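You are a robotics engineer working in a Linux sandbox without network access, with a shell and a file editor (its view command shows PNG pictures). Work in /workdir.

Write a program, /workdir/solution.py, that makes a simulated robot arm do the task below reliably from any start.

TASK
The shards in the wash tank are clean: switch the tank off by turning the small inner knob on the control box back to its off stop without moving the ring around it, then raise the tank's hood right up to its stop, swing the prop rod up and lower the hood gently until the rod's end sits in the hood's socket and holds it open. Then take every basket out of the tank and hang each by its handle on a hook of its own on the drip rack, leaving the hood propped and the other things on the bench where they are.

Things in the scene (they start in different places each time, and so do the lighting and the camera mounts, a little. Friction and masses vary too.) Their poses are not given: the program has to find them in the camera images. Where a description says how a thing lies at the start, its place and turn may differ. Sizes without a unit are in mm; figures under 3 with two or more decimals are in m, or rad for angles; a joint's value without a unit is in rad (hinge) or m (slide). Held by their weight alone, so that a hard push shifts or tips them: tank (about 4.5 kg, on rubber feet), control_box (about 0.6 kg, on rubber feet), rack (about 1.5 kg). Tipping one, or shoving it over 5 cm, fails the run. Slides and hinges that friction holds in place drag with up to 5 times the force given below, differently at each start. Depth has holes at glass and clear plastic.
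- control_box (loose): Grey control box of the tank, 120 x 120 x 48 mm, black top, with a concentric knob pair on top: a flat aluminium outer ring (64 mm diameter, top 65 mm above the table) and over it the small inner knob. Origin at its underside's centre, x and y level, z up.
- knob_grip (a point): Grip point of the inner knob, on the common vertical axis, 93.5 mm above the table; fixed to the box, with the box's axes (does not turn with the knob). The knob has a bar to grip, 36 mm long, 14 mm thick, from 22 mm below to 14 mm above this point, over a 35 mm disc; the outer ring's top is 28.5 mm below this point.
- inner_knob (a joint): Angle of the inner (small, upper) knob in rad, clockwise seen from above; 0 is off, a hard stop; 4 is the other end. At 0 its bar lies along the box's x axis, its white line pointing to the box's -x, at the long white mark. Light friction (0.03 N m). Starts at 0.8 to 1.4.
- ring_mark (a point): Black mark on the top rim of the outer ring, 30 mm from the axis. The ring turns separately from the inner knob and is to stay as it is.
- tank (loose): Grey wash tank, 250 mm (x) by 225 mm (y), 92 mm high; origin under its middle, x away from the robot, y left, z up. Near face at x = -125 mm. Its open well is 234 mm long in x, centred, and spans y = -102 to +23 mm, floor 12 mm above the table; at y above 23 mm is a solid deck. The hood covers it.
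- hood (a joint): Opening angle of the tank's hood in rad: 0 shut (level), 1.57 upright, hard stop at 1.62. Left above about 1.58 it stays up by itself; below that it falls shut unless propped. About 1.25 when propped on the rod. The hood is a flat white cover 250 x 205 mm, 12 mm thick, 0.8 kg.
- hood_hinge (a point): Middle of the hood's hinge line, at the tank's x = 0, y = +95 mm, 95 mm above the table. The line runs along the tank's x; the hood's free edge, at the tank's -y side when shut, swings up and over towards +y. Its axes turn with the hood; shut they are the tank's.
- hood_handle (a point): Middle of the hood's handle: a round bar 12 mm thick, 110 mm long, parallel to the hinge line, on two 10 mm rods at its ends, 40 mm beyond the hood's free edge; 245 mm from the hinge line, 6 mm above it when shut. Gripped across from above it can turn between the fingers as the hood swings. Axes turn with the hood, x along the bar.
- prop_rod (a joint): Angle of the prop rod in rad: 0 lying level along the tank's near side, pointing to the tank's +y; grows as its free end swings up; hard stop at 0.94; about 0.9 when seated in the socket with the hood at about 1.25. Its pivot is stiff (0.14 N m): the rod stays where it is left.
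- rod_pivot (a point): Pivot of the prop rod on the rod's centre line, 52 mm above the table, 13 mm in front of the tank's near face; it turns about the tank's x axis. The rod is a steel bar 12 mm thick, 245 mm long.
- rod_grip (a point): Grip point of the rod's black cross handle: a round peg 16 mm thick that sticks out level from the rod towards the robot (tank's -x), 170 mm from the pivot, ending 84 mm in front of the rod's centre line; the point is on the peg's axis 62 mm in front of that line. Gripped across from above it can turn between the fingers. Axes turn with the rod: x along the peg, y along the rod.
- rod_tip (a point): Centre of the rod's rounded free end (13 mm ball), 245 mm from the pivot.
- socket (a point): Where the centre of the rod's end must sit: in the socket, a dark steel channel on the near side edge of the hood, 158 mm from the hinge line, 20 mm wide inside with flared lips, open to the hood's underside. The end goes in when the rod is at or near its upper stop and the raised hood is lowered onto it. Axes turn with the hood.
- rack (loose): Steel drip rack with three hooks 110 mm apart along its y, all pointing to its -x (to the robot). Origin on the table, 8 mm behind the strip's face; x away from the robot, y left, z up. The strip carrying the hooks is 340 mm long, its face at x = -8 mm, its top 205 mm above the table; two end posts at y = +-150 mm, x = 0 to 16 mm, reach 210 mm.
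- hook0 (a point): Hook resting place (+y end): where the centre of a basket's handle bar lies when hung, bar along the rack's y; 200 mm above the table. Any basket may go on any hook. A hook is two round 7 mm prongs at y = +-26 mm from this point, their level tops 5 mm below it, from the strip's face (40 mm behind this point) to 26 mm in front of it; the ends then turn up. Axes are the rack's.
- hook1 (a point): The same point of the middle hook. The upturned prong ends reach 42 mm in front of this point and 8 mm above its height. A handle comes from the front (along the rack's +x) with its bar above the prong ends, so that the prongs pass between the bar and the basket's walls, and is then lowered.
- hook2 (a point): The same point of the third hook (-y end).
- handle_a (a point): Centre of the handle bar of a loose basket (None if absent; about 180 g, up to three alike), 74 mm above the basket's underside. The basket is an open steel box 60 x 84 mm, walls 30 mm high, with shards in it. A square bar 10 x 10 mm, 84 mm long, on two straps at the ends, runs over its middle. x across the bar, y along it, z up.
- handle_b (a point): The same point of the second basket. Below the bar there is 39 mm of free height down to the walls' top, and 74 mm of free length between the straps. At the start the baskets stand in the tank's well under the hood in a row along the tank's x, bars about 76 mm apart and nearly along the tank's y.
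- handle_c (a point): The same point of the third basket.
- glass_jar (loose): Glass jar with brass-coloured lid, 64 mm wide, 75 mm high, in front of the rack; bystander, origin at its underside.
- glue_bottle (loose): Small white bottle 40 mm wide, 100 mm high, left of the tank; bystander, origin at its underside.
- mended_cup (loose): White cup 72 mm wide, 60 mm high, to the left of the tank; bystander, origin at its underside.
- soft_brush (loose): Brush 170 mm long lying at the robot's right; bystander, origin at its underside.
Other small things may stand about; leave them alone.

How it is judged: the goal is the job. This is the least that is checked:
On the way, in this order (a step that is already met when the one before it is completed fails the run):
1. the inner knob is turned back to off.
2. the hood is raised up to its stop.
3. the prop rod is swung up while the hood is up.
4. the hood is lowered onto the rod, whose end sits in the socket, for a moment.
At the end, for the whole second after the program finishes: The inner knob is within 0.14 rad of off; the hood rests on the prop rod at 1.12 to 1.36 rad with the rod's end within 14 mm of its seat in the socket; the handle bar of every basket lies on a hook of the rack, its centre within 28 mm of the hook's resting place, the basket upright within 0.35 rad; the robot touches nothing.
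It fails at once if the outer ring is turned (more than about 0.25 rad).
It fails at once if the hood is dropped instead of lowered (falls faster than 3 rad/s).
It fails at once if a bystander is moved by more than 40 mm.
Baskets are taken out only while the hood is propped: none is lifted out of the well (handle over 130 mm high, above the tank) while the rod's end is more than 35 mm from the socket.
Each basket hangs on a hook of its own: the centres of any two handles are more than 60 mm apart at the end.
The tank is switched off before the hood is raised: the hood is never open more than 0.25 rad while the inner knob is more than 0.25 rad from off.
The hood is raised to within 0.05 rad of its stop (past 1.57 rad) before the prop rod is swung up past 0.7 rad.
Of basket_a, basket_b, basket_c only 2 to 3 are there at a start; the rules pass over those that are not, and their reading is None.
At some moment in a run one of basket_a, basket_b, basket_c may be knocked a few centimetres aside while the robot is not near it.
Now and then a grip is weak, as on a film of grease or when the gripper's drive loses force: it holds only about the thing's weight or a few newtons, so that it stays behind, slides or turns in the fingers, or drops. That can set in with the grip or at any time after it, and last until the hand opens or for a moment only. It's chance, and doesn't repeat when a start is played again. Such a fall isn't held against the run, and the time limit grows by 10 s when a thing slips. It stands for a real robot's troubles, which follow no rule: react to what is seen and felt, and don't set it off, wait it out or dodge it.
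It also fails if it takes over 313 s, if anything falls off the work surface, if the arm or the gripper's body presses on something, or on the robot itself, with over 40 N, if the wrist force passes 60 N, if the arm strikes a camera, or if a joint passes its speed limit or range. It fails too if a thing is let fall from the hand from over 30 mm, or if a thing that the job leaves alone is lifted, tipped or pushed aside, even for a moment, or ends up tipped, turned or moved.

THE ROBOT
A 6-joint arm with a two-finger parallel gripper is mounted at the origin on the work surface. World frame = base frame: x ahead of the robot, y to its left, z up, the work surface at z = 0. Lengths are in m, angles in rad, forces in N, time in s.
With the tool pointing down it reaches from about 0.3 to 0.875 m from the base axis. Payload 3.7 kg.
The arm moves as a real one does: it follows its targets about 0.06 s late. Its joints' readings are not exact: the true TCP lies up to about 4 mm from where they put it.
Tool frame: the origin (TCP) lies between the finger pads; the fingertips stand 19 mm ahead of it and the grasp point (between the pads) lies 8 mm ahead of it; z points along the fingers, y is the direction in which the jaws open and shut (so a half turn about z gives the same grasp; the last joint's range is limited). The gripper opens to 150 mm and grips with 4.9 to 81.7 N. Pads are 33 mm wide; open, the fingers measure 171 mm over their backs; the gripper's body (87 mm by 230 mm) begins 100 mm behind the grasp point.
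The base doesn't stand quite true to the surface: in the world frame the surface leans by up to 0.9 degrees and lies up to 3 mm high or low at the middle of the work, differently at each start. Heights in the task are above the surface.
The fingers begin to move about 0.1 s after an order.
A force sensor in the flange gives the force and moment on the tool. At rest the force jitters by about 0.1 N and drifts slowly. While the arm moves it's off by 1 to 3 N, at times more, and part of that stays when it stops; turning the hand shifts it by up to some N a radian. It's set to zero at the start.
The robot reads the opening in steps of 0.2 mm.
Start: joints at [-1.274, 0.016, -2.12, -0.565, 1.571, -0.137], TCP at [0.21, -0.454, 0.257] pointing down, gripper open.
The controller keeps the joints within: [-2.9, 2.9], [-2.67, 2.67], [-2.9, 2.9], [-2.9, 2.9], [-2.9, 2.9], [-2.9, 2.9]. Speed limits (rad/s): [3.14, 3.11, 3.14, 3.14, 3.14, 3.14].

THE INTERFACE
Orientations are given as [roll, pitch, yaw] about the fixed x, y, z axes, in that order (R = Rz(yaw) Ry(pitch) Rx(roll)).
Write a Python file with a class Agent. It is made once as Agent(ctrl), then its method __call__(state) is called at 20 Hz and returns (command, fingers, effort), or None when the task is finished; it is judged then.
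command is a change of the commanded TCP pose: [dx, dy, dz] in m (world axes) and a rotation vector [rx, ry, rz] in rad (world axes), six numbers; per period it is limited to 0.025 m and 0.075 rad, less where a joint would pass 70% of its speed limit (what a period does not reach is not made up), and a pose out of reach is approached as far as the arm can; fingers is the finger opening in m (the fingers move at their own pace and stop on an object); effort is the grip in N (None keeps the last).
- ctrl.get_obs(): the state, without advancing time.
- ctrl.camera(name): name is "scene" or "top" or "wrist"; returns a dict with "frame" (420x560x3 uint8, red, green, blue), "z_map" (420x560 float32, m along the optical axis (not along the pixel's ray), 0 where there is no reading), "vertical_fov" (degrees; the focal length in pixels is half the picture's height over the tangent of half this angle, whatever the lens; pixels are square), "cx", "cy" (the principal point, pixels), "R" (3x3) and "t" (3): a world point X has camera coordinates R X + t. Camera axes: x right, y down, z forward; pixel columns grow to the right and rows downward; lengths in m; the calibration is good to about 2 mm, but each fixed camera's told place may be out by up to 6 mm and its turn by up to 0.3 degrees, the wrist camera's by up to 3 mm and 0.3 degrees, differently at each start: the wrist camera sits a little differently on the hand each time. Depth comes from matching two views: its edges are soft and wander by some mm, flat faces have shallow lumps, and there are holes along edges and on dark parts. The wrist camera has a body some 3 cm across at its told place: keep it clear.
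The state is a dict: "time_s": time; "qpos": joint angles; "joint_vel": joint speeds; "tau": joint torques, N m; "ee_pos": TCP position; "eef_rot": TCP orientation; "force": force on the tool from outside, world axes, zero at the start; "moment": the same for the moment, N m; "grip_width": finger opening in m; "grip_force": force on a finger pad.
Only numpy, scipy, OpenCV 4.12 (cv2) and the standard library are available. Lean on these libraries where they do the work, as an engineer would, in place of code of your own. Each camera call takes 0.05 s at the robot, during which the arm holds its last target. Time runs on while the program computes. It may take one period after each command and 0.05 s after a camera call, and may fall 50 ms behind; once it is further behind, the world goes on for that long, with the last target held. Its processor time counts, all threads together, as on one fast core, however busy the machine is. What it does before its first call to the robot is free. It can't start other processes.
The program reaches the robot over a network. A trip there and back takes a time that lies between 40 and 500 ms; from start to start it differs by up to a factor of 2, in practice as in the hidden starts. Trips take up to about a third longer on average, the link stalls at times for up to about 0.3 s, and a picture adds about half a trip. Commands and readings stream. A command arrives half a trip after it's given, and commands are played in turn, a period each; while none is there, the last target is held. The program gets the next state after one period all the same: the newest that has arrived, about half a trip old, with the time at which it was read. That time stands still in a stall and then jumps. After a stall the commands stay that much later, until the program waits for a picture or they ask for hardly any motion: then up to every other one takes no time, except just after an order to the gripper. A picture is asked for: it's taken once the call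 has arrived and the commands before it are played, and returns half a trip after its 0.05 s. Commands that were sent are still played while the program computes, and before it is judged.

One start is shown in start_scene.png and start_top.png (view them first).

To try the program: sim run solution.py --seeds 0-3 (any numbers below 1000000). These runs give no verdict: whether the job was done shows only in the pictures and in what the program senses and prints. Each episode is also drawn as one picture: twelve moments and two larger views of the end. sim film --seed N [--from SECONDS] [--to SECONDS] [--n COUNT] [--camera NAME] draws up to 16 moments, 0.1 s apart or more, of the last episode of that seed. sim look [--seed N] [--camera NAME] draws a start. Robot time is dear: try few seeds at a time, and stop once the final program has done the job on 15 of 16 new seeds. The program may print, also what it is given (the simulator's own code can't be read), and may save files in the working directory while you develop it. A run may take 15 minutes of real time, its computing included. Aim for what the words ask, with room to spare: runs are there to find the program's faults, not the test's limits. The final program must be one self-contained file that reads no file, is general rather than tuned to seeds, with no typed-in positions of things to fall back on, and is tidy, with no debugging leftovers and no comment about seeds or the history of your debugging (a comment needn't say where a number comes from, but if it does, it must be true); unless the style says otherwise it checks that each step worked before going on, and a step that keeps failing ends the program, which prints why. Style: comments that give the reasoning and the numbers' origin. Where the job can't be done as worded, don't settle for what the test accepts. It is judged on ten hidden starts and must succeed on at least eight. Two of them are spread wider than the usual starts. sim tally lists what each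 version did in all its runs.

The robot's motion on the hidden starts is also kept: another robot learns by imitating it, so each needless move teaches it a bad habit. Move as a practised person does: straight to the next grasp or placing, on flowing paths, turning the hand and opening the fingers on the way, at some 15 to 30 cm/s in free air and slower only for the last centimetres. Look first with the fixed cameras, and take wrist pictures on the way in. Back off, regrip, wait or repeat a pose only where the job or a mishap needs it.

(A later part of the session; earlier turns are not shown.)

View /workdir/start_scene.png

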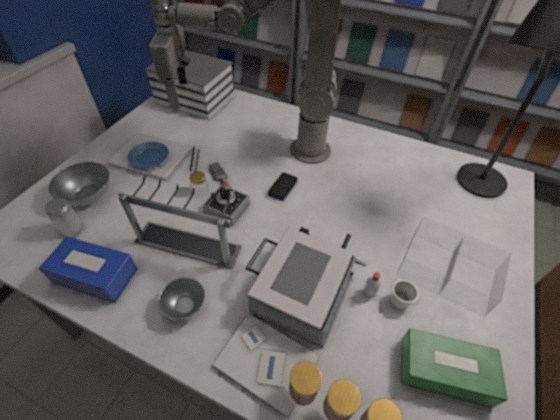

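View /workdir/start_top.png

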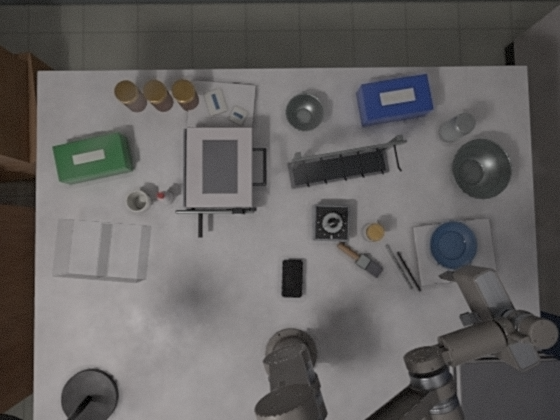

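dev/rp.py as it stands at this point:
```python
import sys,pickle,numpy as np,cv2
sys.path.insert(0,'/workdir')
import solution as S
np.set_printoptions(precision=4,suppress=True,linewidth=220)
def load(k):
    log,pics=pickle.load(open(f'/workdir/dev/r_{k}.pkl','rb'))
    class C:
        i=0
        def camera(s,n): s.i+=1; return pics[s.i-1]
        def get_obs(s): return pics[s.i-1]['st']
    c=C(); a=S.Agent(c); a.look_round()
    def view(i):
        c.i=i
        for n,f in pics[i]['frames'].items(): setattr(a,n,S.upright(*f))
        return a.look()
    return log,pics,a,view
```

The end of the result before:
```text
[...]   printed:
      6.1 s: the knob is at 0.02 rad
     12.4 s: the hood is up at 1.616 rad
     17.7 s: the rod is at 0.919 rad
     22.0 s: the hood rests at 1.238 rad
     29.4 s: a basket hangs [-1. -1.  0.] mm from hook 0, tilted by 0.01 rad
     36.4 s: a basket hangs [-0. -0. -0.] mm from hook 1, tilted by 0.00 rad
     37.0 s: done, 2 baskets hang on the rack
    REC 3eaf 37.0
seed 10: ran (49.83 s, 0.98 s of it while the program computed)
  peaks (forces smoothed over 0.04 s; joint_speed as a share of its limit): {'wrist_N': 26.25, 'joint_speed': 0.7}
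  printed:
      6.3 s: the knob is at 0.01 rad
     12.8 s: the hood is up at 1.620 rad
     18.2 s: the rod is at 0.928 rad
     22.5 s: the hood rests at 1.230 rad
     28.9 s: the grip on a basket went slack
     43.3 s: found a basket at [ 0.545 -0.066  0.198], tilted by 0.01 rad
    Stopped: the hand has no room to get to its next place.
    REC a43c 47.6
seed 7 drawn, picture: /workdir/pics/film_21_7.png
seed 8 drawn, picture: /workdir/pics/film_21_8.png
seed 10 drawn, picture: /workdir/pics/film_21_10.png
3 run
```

```bash
cd /workdir; python3 dev/show.py 5b2e; cp dev/b.png dev/c.png; python3 dev/show.py a43c
```

View /workdir/dev/c.png

View /workdir/dev/a.png

View /workdir/dev/b.png

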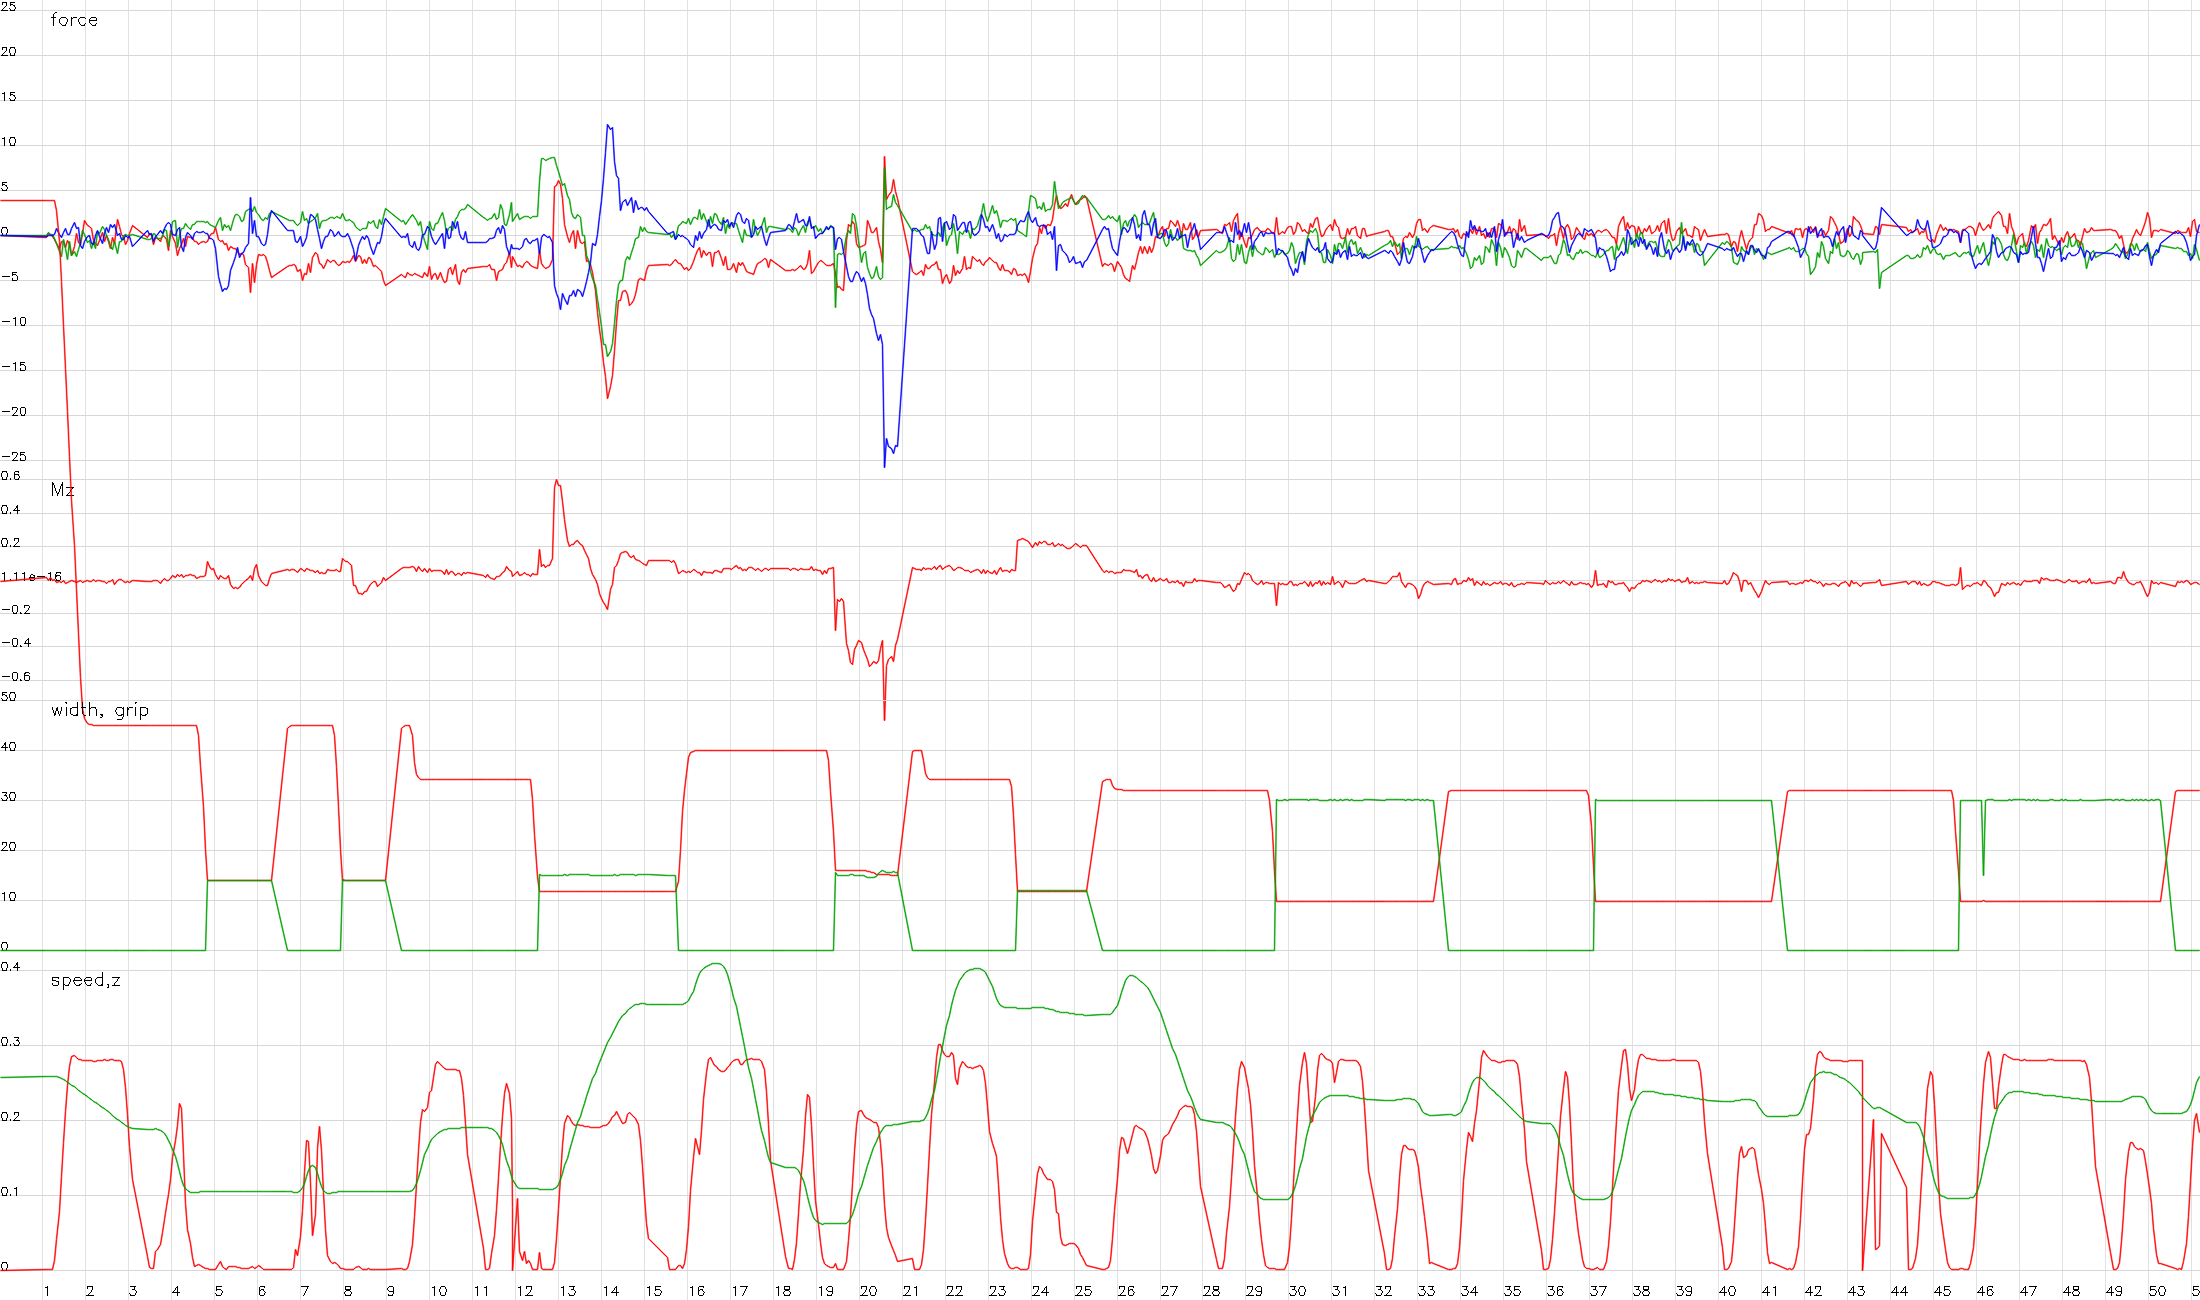

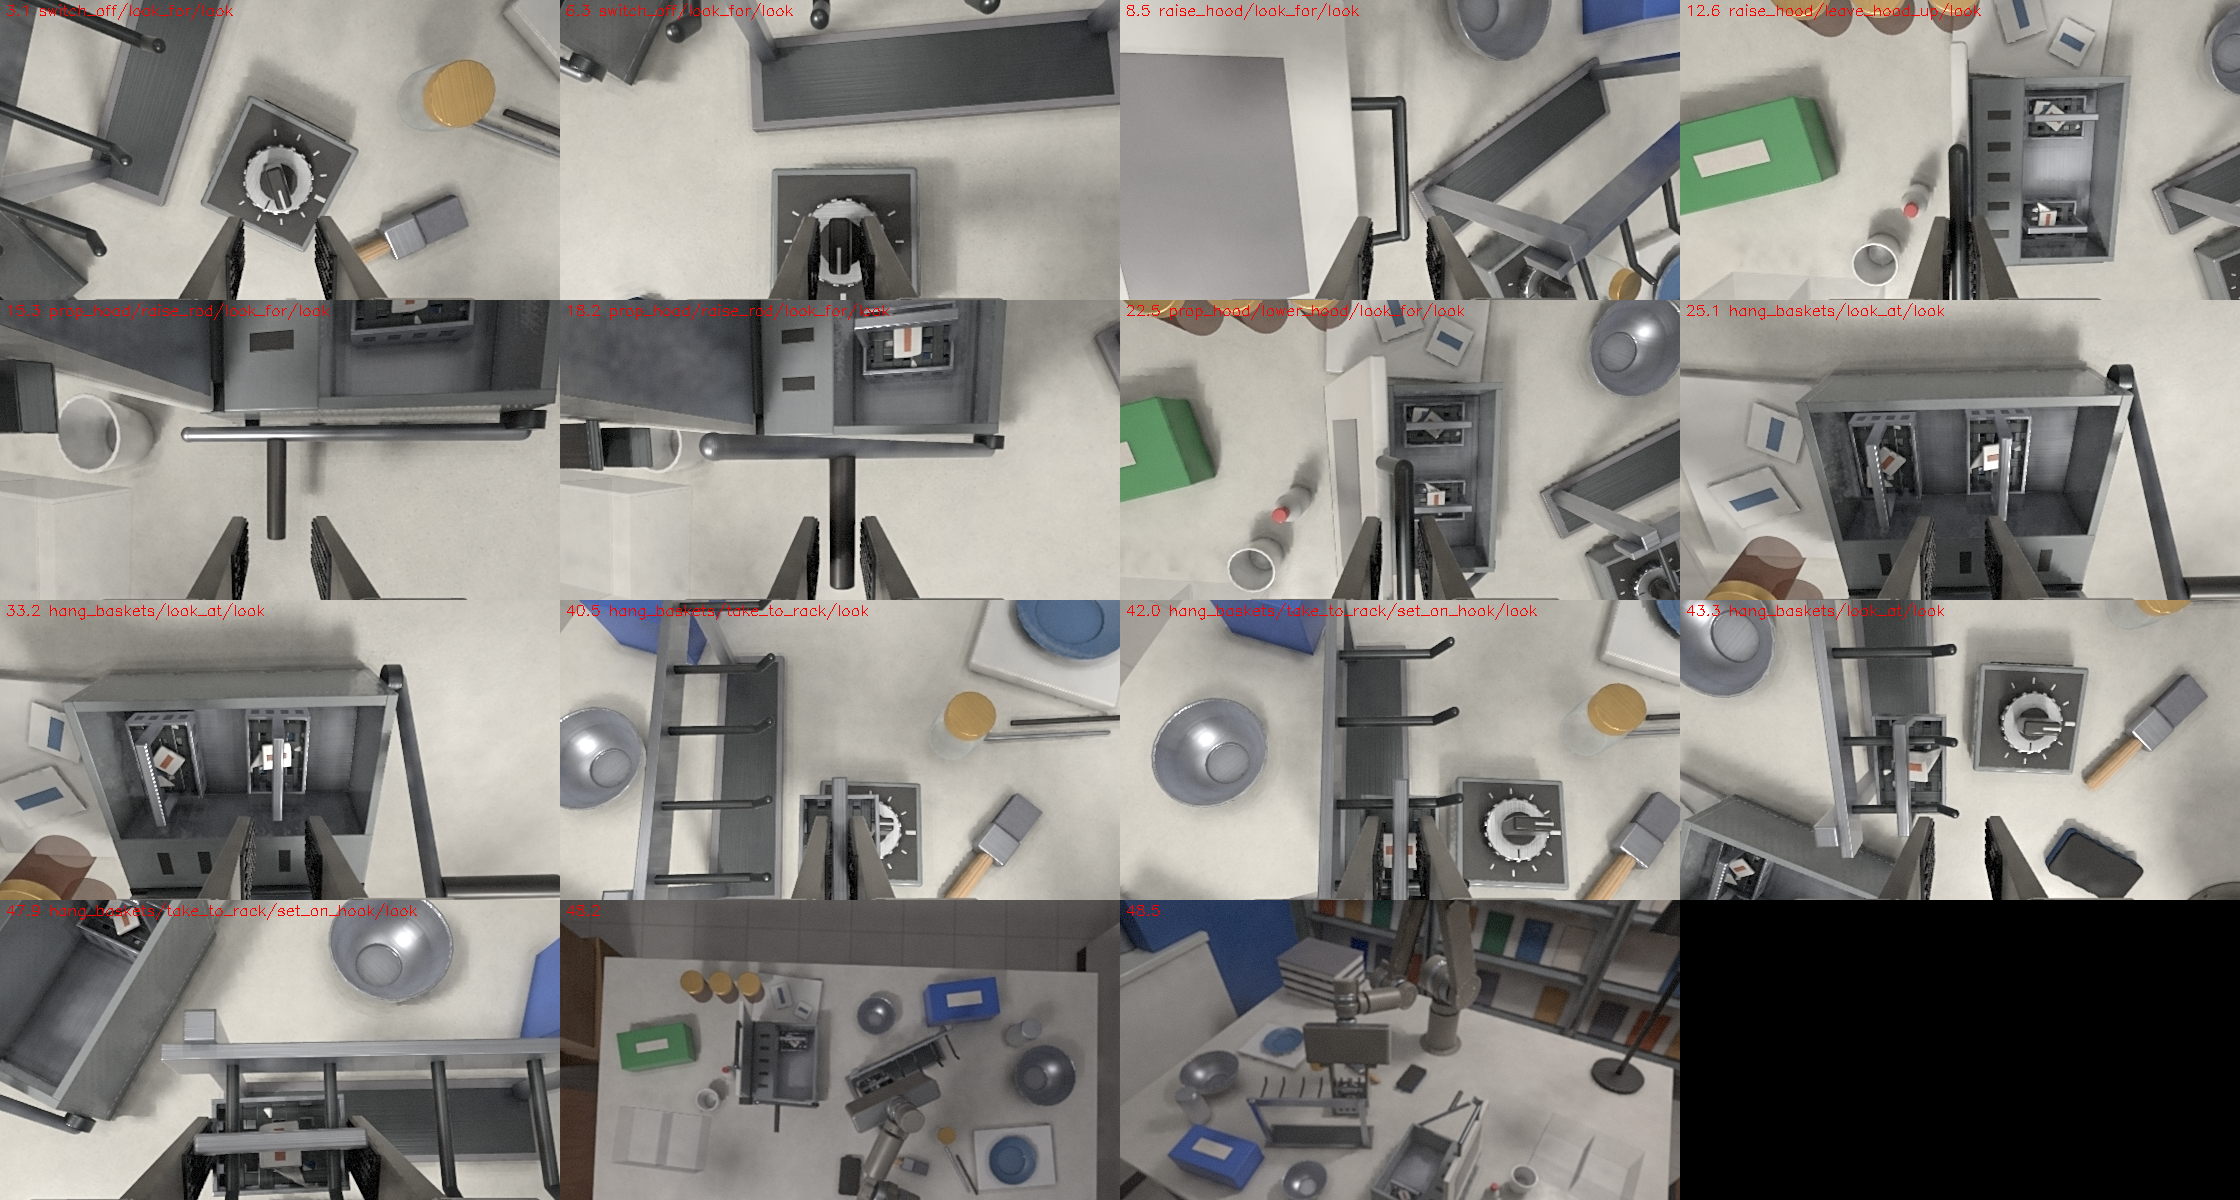

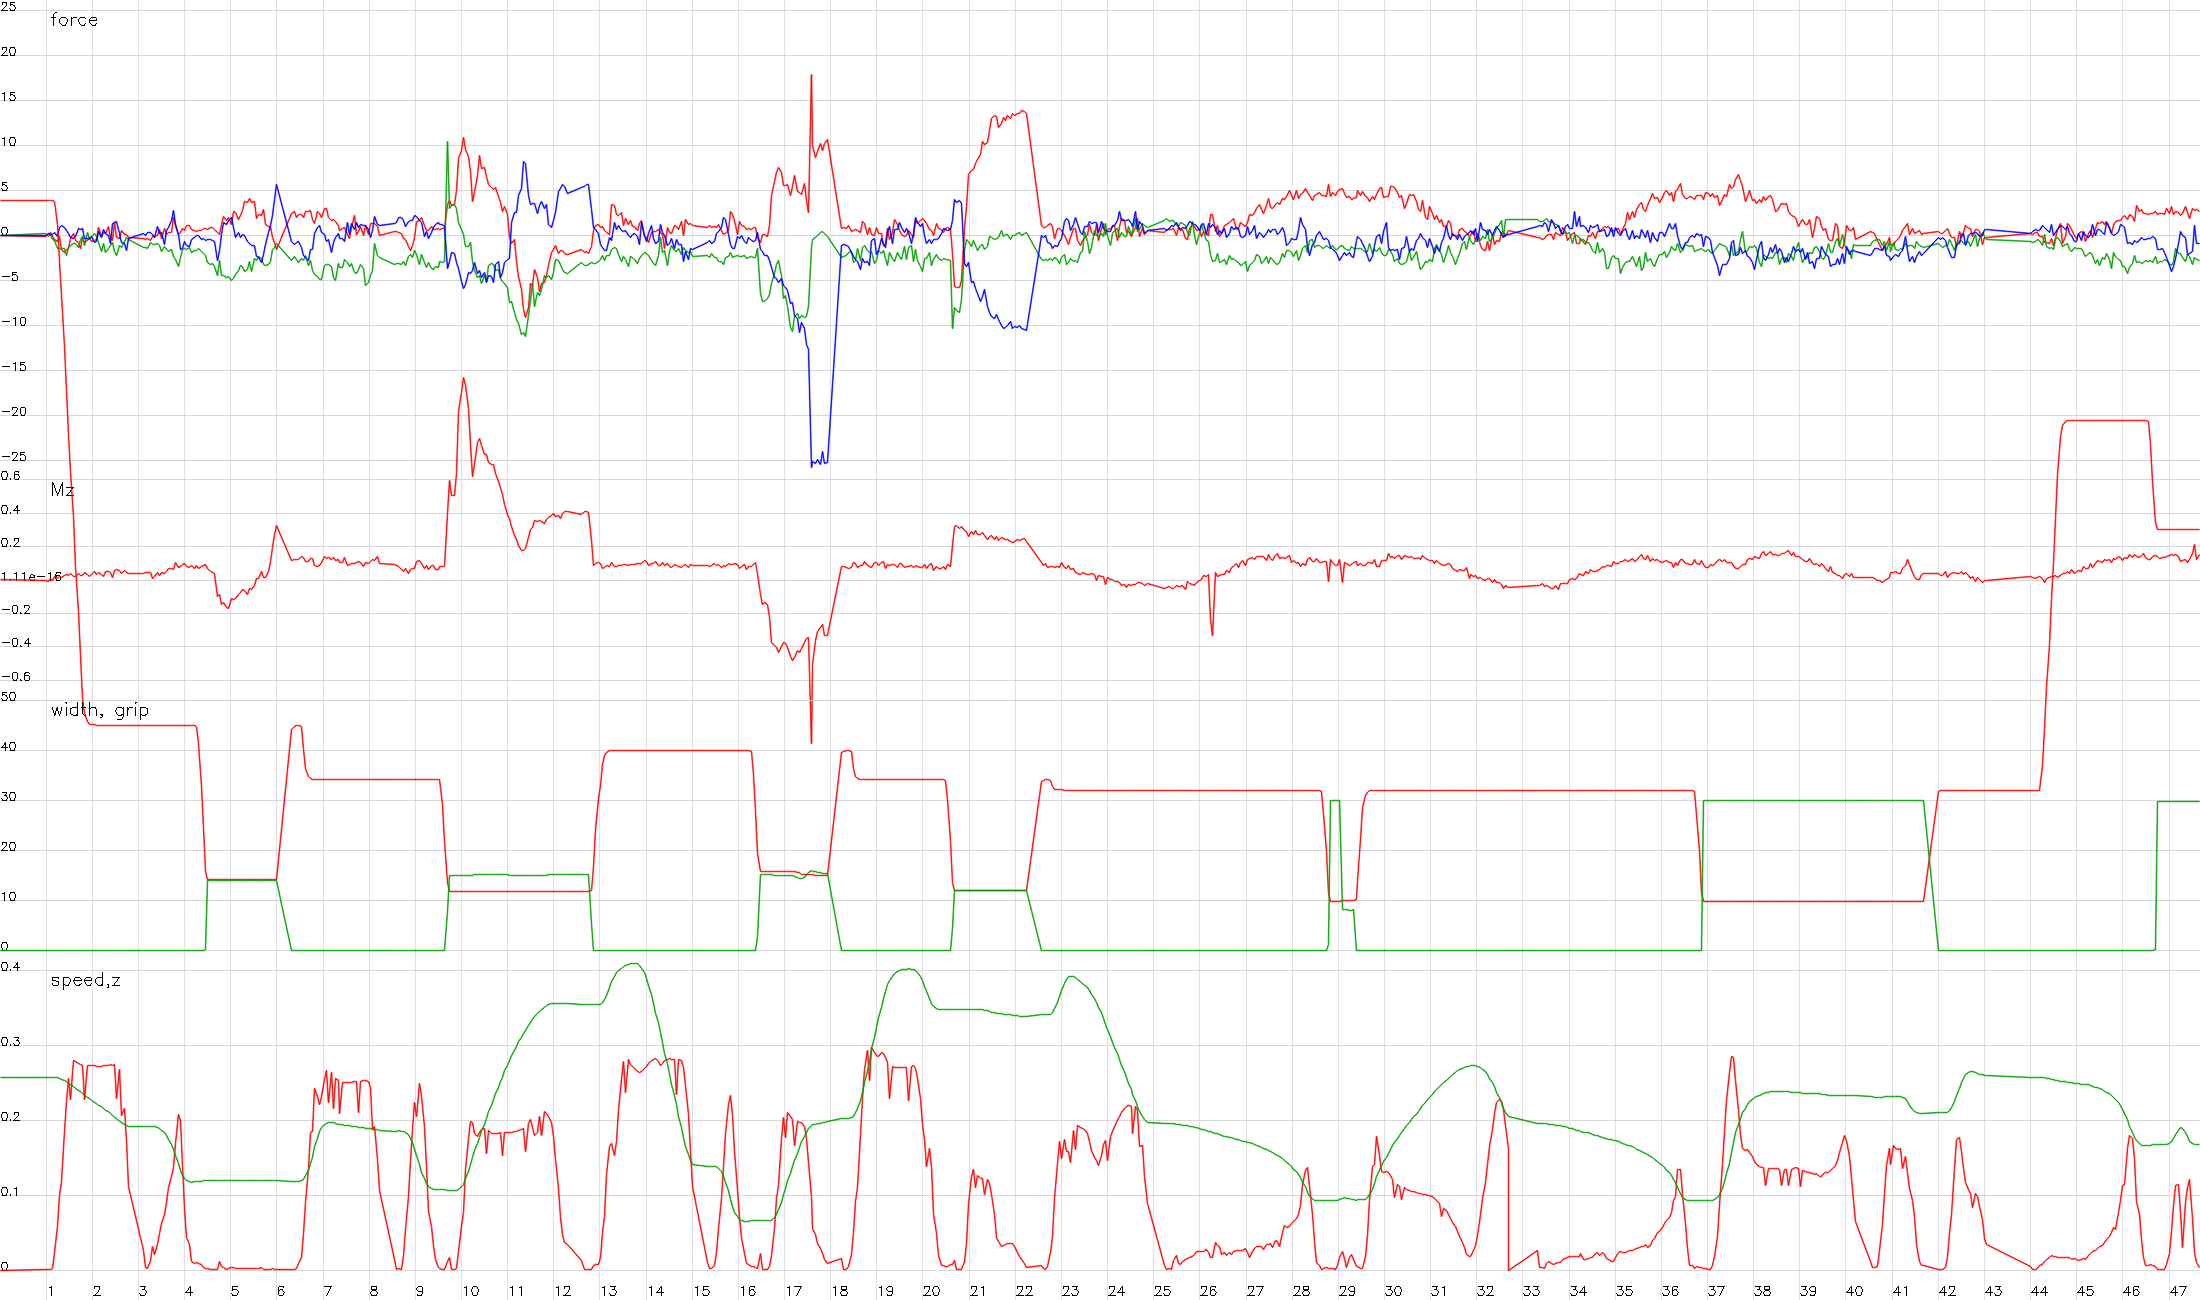

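```bash
cd /workdir; python3 - <<'E'
import sys; sys.path.insert(0,'/workdir/dev')
from rp import *
def dump(k,t0,t1,step=2):
    log,pics,a,view=load(k); view(8); T=a.tank; print(k)
    for i,(st,q,r,w) in enumerate(log):
        t=st['time_s']
        if t0<t<t1 and i%step==0:
            a.state=st; c=S.HINGE if 'rod' not in w else S.PIVOT; o=[]
            for p in (a.felt_pose(),q):
                d=T.local(p[:3])-c; o.append('ang %.3f x %5.1f r %.1f'%(np.arctan2(d[2],-d[1] if 'rod' not in w else d[1]),d[0]*1000,np.hypot(*d[1:])*1000))
            print('%.2f'%t,w[-14:],'felt',o[0],'| cmd',o[1],((a.level.axes@st['force'])@T.axes).round(1),round(st['grip_width']*1000,1))
dump('5b2e',12.4,15.3); dump('a43c',20.4,22.4); dump('a43c',16.3,18.1)
log,pics,a,view=load('5b2e')
for st,q,r,w in log:
    if 4.7<st['time_s']<6.7: a.state=st; print('%.3f'%st['time_s'],w[-12:],a.felt_pose()[3:],q[3:],st['joint_vel'].round(2),r[0][3:])
E
```

```text
5b2e
12.45 aise_hood/grip felt ang 0.033 x   0.3 r 244.8 | cmd ang 0.024 x   0.0 r 245.1 [-3.4  2.3 -0.6] 23.0
12.55 d/swing/follow felt ang 0.032 x   0.3 r 243.7 | cmd ang 0.032 x   0.1 r 244.7 [-1.3  6.  -2.1] 11.7
12.65 d/swing/follow felt ang 0.031 x   0.3 r 243.8 | cmd ang 0.064 x   0.2 r 244.3 [-2.8  8.8 -0.1] 11.7
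12.75 d/swing/follow felt ang 0.032 x   0.3 r 243.8 | cmd ang 0.128 x   0.3 r 244.1 [-2.9  8.6 -0.3] 11.7
12.85 d/swing/follow felt ang 0.032 x   0.3 r 243.8 | cmd ang 0.209 x   0.3 r 244.0 [-2.   8.8 -0.9] 11.7
12.95 d/swing/follow felt ang 0.042 x   0.1 r 243.8 | cmd ang 0.289 x   0.2 r 244.0 [ 6.1  7.2 -6.7] 11.7
13.05 d/swing/follow felt ang 0.085 x  -0.2 r 243.9 | cmd ang 0.368 x   0.0 r 244.0 [ 6.   5.8 -8.3] 11.7
13.15 d/swing/follow felt ang 0.159 x  -0.4 r 244.0 | cmd ang 0.448 x  -0.2 r 244.1 [ 1.6  5.5 -7.1] 11.7
13.25 d/swing/follow felt ang 0.243 x  -0.6 r 244.1 | cmd ang 0.527 x  -0.3 r 244.2 [-0.6  3.9 -6.8] 11.7
13.35 d/swing/follow felt ang 0.323 x  -0.7 r 244.4 | cmd ang 0.607 x  -0.5 r 244.4 [ 0.6  1.8 -6.2] 11.7
13.45 d/swing/follow felt ang 0.402 x  -0.7 r 244.7 | cmd ang 0.686 x  -0.5 r 244.6 [ 0.6  2.1 -6.1] 11.7
13.55 d/swing/follow felt ang 0.481 x  -0.8 r 245.2 | cmd ang 0.765 x  -0.6 r 244.9 [-1.  -0.  -6.9] 11.7
13.65 d/swing/follow felt ang 0.559 x  -0.8 r 245.7 | cmd ang 0.844 x  -0.7 r 245.2 [-3.1 -2.1 -5.1] 11.7
13.75 d/swing/follow felt ang 0.636 x  -0.9 r 246.3 | cmd ang 0.923 x  -0.7 r 245.7 [-3.6 -3.8 -3. ] 11.7
13.85 d/swing/follow felt ang 0.713 x  -0.8 r 247.0 | cmd ang 1.001 x  -0.7 r 246.2 [-6.6 -5.1 -1. ] 11.7
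13.95 d/swing/follow felt ang 0.790 x  -0.8 r 247.8 | cmd ang 1.080 x  -0.7 r 246.7 [-11.1  -7.7   2.2] 11.7
14.05 d/swing/follow felt ang 0.867 x  -0.7 r 248.6 | cmd ang 1.158 x  -0.6 r 247.3 [-15.1 -10.9   6.5] 11.7
14.15 d/swing/follow felt ang 0.945 x  -0.5 r 249.5 | cmd ang 1.238 x  -0.5 r 247.9 [-19.1 -11.8  12.5] 11.7
14.25 d/swing/follow felt ang 1.026 x  -0.0 r 250.2 | cmd ang 1.318 x  -0.3 r 248.6 [-16.4 -10.7  12.2] 11.7
14.35 d/swing/follow felt ang 1.109 x   0.4 r 251.0 | cmd ang 1.399 x   0.0 r 249.2 [-10.2  -6.4   6.7] 11.7
14.45 d/swing/follow felt ang 1.189 x   0.5 r 251.7 | cmd ang 1.479 x   0.3 r 249.8 [-7.7 -4.5  2.9] 11.7
14.55 d/swing/follow felt ang 1.267 x   0.6 r 251.9 | cmd ang 1.550 x   0.4 r 250.2 [-6.3 -2.3  4.1] 11.7
14.65 d/swing/follow felt ang 1.350 x   0.8 r 252.0 | cmd ang 1.592 x   0.6 r 250.5 [-8.  -2.1  3.9] 11.7
14.75 d/swing/follow felt ang 1.432 x   0.9 r 252.1 | cmd ang 1.613 x   0.7 r 250.7 [-7.4 -0.6  2.6] 11.7
14.85 d/swing/follow felt ang 1.511 x   1.1 r 252.2 | cmd ang 1.629 x   0.8 r 250.9 [-4.9  0.1  2.9] 11.7
14.95 d/swing/follow felt ang 1.572 x   1.1 r 252.0 | cmd ang 1.639 x   0.9 r 250.9 [-4.9  0.8  3.1] 11.7
15.05 d/swing/follow felt ang 1.604 x   1.0 r 251.8 | cmd ang 1.643 x   0.9 r 250.9 [-3.9  0.8  3.1] 11.7
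a43c
20.44 ower_hood/grip felt ang 1.644 x  -0.4 r 249.1 | cmd ang 1.645 x  -0.0 r 243.9 [ 0.3 -2.6  0.7] 34.1
20.53 ower_hood/grip felt ang 1.645 x  -0.4 r 248.6 | cmd ang 1.645 x  -0.0 r 243.9 [ 0.8 -2.7  0.5] 30.2
20.64 d/swing/follow felt ang 1.645 x  -0.4 r 247.9 | cmd ang 1.638 x  -0.1 r 245.1 [ -1.9 -10.4   1.7] 13.5
20.73 d/swing/follow felt ang 1.643 x  -0.1 r 247.8 | cmd ang 1.608 x  -0.1 r 246.3 [-5.7 -8.5  3.6] 11.9
20.84 d/swing/follow felt ang 1.643 x  -0.2 r 247.8 | cmd ang 1.560 x  -0.1 r 246.8 [-5.  -7.2  3.5] 11.9
20.93 d/swing/follow felt ang 1.634 x  -0.5 r 248.0 | cmd ang 1.512 x  -0.3 r 247.1 [ 3.2 -0.5 -3.5] 11.9
21.04 d/swing/follow felt ang 1.588 x  -0.5 r 248.2 | cmd ang 1.463 x  -0.4 r 247.3 [ 7.2 -1.2 -5.2] 11.9
21.13 d/swing/follow felt ang 1.539 x  -0.5 r 248.5 | cmd ang 1.414 x  -0.4 r 247.6 [ 8.1 -1.1 -5.9] 11.9
21.24 d/swing/follow felt ang 1.485 x  -0.5 r 248.9 | cmd ang 1.370 x  -0.4 r 247.8 [ 9.  -1.1 -7.3] 11.9
21.33 d/swing/follow felt ang 1.440 x  -0.4 r 249.2 | cmd ang 1.346 x  -0.4 r 248.1 [10.1 -1.5 -6. ] 11.9
21.44 d/swing/follow felt ang 1.389 x  -0.4 r 249.4 | cmd ang 1.331 x  -0.4 r 248.4 [11.7 -0.  -8.5] 11.9
21.54 d/swing/follow felt ang 1.354 x  -0.4 r 249.7 | cmd ang 1.316 x  -0.3 r 248.6 [13.3 -0.3 -9.2] 11.9
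21.63 d/swing/follow felt ang 1.338 x  -0.3 r 249.8 | cmd ang 1.301 x  -0.3 r 248.8 [12.  -0.1 -9.3] 11.9
21.74 d/swing/follow felt ang 1.324 x  -0.3 r 249.9 | cmd ang 1.288 x  -0.3 r 248.9 [ 13.1   0.  -10.2] 11.9
21.84 d/swing/follow felt ang 1.310 x  -0.3 r 249.9 | cmd ang 1.280 x  -0.3 r 249.0 [13.4  0.3 -9.9] 11.9
21.94 d/swing/follow felt ang 1.296 x  -0.3 r 250.0 | cmd ang 1.275 x  -0.3 r 249.0 [ 13.6   0.1 -10.3] 11.9
22.04 d/release/hold felt ang 1.285 x  -0.3 r 250.1 | cmd ang 1.274 x  -0.3 r 249.1 [ 13.5   0.4 -10.1] 11.9
22.14 d/release/hold felt ang 1.279 x  -0.3 r 250.1 | cmd ang 1.274 x  -0.3 r 249.1 [ 13.9   0.2 -10.2] 11.9
22.24 look_at/follow felt ang 1.276 x  -0.3 r 250.1 | cmd ang 1.276 x  -0.3 r 250.9 [ 13.6   0.4 -10.5] 11.9
a43c
16.38 raise_rod/grip felt ang 0.045 x -64.6 r 171.9 | cmd ang 0.026 x -64.0 r 171.2 [ 0.9 -2.4 -0.6] 27.8
16.48 d/swing/follow felt ang 0.044 x -64.3 r 170.9 | cmd ang 0.037 x -64.1 r 171.1 [-0.7 -6.5 -1.6] 15.6
16.57 d/swing/follow felt ang 0.044 x -64.3 r 170.9 | cmd ang 0.082 x -64.2 r 171.0 [ 0.2 -7.4 -2.2] 15.6
16.68 d/swing/follow felt ang 0.045 x -64.4 r 170.9 | cmd ang 0.174 x -64.3 r 171.0 [ 1.2 -6.6 -2.7] 15.6
16.77 d/swing/follow felt ang 0.070 x -64.5 r 170.9 | cmd ang 0.289 x -64.4 r 170.9 [ 6.1 -4.2 -4.6] 15.6
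16.87 d/swing/follow felt ang 0.130 x -64.6 r 171.0 | cmd ang 0.406 x -64.4 r 171.0 [ 7.6 -2.7 -5.2] 15.6
16.98 d/swing/follow felt ang 0.249 x -64.6 r 171.2 | cmd ang 0.523 x -64.5 r 171.0 [ 5.6 -7.  -5.5] 15.6
17.07 d/swing/follow felt ang 0.372 x -64.6 r 171.1 | cmd ang 0.640 x -64.5 r 171.0 [ 5.8 -7.9 -6. ] 15.6
17.18 d/swing/follow felt ang 0.491 x -64.6 r 170.7 | cmd ang 0.756 x -64.5 r 170.8 [  5.6 -10.7  -7.4] 15.6
17.27 d/swing/follow felt ang 0.606 x -64.9 r 171.1 | cmd ang 0.850 x -64.6 r 170.8 [ 5.  -8.7 -9.2] 15.4
17.38 d/swing/follow felt ang 0.721 x -65.3 r 171.2 | cmd ang 0.902 x -64.9 r 170.9 [ 4.8 -8.9 -9.6] 15.2
17.48 d/swing/follow felt ang 0.828 x -65.8 r 171.3 | cmd ang 0.931 x -65.2 r 171.0 [  4.1  -9.1 -12.1] 15.2
17.57 d/swing/follow felt ang 0.898 x -66.4 r 172.0 | cmd ang 0.949 x -65.7 r 171.4 [ 18.1  -1.2 -25.6] 15.2
17.68 d/swing/follow felt ang 0.929 x -67.5 r 171.2 | cmd ang 0.955 x -66.3 r 171.3 [  8.8  -0.3 -25.3] 15.0
17.77 d/release/hold felt ang 0.946 x -68.5 r 170.5 | cmd ang 0.955 x -66.3 r 171.3 [ 10.4   0.3 -25.4] 15.0
17.87 d/release/hold felt ang 0.956 x -69.0 r 170.8 | cmd ang 0.955 x -66.3 r 171.3 [ 10.4   0.2 -25.3] 15.0
4.725 tch_off/grip [-0.9428 -0.2955  0.0012] [-0.9369 -0.3     0.    ] [ 0.   -0.01 -0.    0.   -0.   -0.  ] [0. 0. 0.]
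4.775 tch_off/grip [-0.9427 -0.2956  0.0012] [-0.9369 -0.3     0.    ] [ 0.01 -0.   -0.   -0.   -0.    0.  ] [0. 0. 0.]
4.825 h_off/follow [-0.9425 -0.2955  0.0013] [-0.9283 -0.3     0.    ] [ 0.   -0.   -0.    0.   -0.   -0.01] [-0.0001 -0.0001  0.0086]
4.875 h_off/follow [-0.9424 -0.2956  0.0012] [-0.9154 -0.3     0.    ] [ 0. -0. -0.  0. -0.  0.] [-0.0001 -0.0002  0.0129]
4.925 h_off/follow [-0.9424 -0.2956  0.0012] [-0.8936 -0.3     0.    ] [ 0.  0.  0.  0. -0. -0.] [-0.0001 -0.0003  0.0218]
4.975 h_off/follow [-0.9424 -0.2956  0.0012] [-0.8618 -0.3     0.    ] [-0.  0.  0.  0. -0.  0.] [-0.0002 -0.0004  0.0317]
5.025 h_off/follow [-0.942  -0.2957  0.0011] [-0.8212 -0.3     0.    ] [-0.    0.   -0.   -0.01  0.   -0.04] [-0.0003 -0.0005  0.0406]
5.075 h_off/follow [-0.9352 -0.2954  0.0003] [-0.7741 -0.3     0.    ] [-0.01  0.01 -0.04 -0.08  0.05 -0.22] [-0.0003 -0.0006  0.0471]
5.125 h_off/follow [-0.9221 -0.2949  0.0005] [-0.7244 -0.3     0.    ] [-0.03  0.05 -0.05 -0.16  0.09 -0.33] [-0.0003 -0.0006  0.0497]
5.175 h_off/follow [-0.9028 -0.2949  0.0006] [-0.6745 -0.3     0.    ] [-0.06  0.08 -0.07 -0.24  0.13 -0.53] [-0.0003 -0.0006  0.05  ]
5.225 h_off/follow [-0.8739 -0.2949  0.0004] [-0.6245 -0.3     0.    ] [-0.09  0.11 -0.1  -0.34  0.18 -0.75] [-0.0003 -0.0006  0.05  ]
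5.275 h_off/follow [-0.8363 -0.2949  0.0004] [-0.5745 -0.3     0.    ] [-0.13  0.14 -0.11 -0.39  0.24 -0.93] [-0.0003 -0.0006  0.05  ]
5.325 h_off/follow [-0.7917 -0.2948  0.0002] [-0.5245 -0.3     0.    ] [-0.15  0.16 -0.13 -0.42  0.28 -1.06] [-0.0003 -0.0006  0.05  ]
5.375 h_off/follow [-0.7435 -0.2949  0.0001] [-0.4745 -0.3     0.    ] [-0.17  0.15 -0.12 -0.41  0.3  -1.11] [-0.0003 -0.0006  0.05  ]
5.425 h_off/follow [-0.6942 -0.2951  0.    ] [-0.4245 -0.3     0.    ] [-0.17  0.13 -0.11 -0.37  0.32 -1.12] [-0.0003 -0.0006  0.05  ]
5.475 h_off/follow [-0.6445 -0.2953 -0.    ] [-0.3745 -0.3     0.    ] [-0.18  0.12 -0.1  -0.32  0.32 -1.13] [-0.0003 -0.0006  0.05  ]
5.525 h_off/follow [-0.5946 -0.2954 -0.0001] [-0.3245 -0.3     0.    ] [-0.18  0.1  -0.09 -0.27  0.33 -1.13] [-0.0003 -0.0006  0.05  ]
5.575 h_off/follow [-0.5447 -0.2954 -0.0001] [-0.2745 -0.3     0.    ] [-0.18  0.08 -0.07 -0.22  0.34 -1.13] [-0.0003 -0.0006  0.0499]
5.625 h_off/follow [-0.4948 -0.2954 -0.0001] [-0.2263 -0.3     0.    ] [-0.19  0.06 -0.07 -0.18  0.34 -1.13] [-0.0003 -0.0006  0.0482]
5.675 h_off/follow [-0.4447 -0.2954 -0.0001] [-0.1837 -0.3     0.    ] [-0.19  0.04 -0.05 -0.13  0.35 -1.14] [-0.0003 -0.0005  0.0427]
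5.725 h_off/follow [-0.3947 -0.2954 -0.0001] [-0.1495 -0.3     0.    ] [-0.19  0.02 -0.04 -0.07  0.35 -1.13] [-0.0002 -0.0004  0.0342]
5.775 h_off/follow [-0.3447 -0.2954 -0.0001] [-0.124 -0.3    0.   ] [-0.19 -0.   -0.03 -0.02  0.34 -1.13] [-0.0002 -0.0003  0.0254]
5.825 h_off/follow [-0.2948 -0.2956 -0.0001] [-0.105 -0.3    0.   ] [-0.19 -0.   -0.02  0.    0.34 -1.12] [-0.0001 -0.0002  0.019 ]
5.875 h_off/follow [-0.2463 -0.2963 -0.0004] [-0.0887 -0.3     0.    ] [-0.18 -0.02 -0.01  0.05  0.32 -1.06] [-0.0001 -0.0002  0.0163]
5.925 h_off/follow [-0.2022 -0.2966 -0.0002] [-0.0745 -0.3     0.    ] [-0.15 -0.05 -0.    0.1   0.28 -0.93] [-0.0001 -0.0002  0.0141]
5.975 h_off/follow [-0.1664 -0.2967  0.0001] [-0.0644 -0.3     0.    ] [-0.12 -0.05  0.    0.1   0.2  -0.67] [-0.0001 -0.0001  0.0101]
6.025 h_off/follow [-0.1415 -0.2965 -0.0002] [-0.0588 -0.3     0.    ] [-0.09 -0.05  0.    0.09  0.15 -0.55] [-0.     -0.0001  0.0056]
6.075 h_off/follow [-0.119  -0.2964 -0.0007] [-0.0571 -0.3     0.    ] [-0.07 -0.04  0.    0.08  0.12 -0.46] [-0.     -0.      0.0017]
6.125 release/hold [-0.1011 -0.2963 -0.0008] [-0.0571 -0.3     0.    ] [-0.06 -0.04  0.    0.07  0.1  -0.38] [0. 0. 0.]
6.175 release/hold [-0.0857 -0.2962 -0.001 ] [-0.0571 -0.3     0.    ] [-0.05 -0.03  0.01  0.07  0.09 -0.32] [0. 0. 0.]
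6.225 release/hold [-0.0736 -0.2962 -0.001 ] [-0.0571 -0.3     0.    ] [-0.04 -0.02  0.01  0.06  0.07 -0.23] [0. 0. 0.]
6.275 release/hold [-0.066  -0.2962 -0.0007] [-0.0571 -0.3     0.    ] [-0.02 -0.02  0.01  0.04  0.04 -0.13] [0. 0. 0.]
6.325 se_in/follow [-0.0626 -0.2961 -0.0004] [-0.0575 -0.2949  0.    ] [-0.01 -0.01  0.    0.02  0.01 -0.05] [ 0.0003  0.0051 -0.0003]
6.683 se_in/follow [-0.0618 -0.2951 -0.    ] [-0.0579 -0.2873  0.    ] [-0. -0.  0. -0. -0. -0.] [ 0.0004  0.0076 -0.0004]
```

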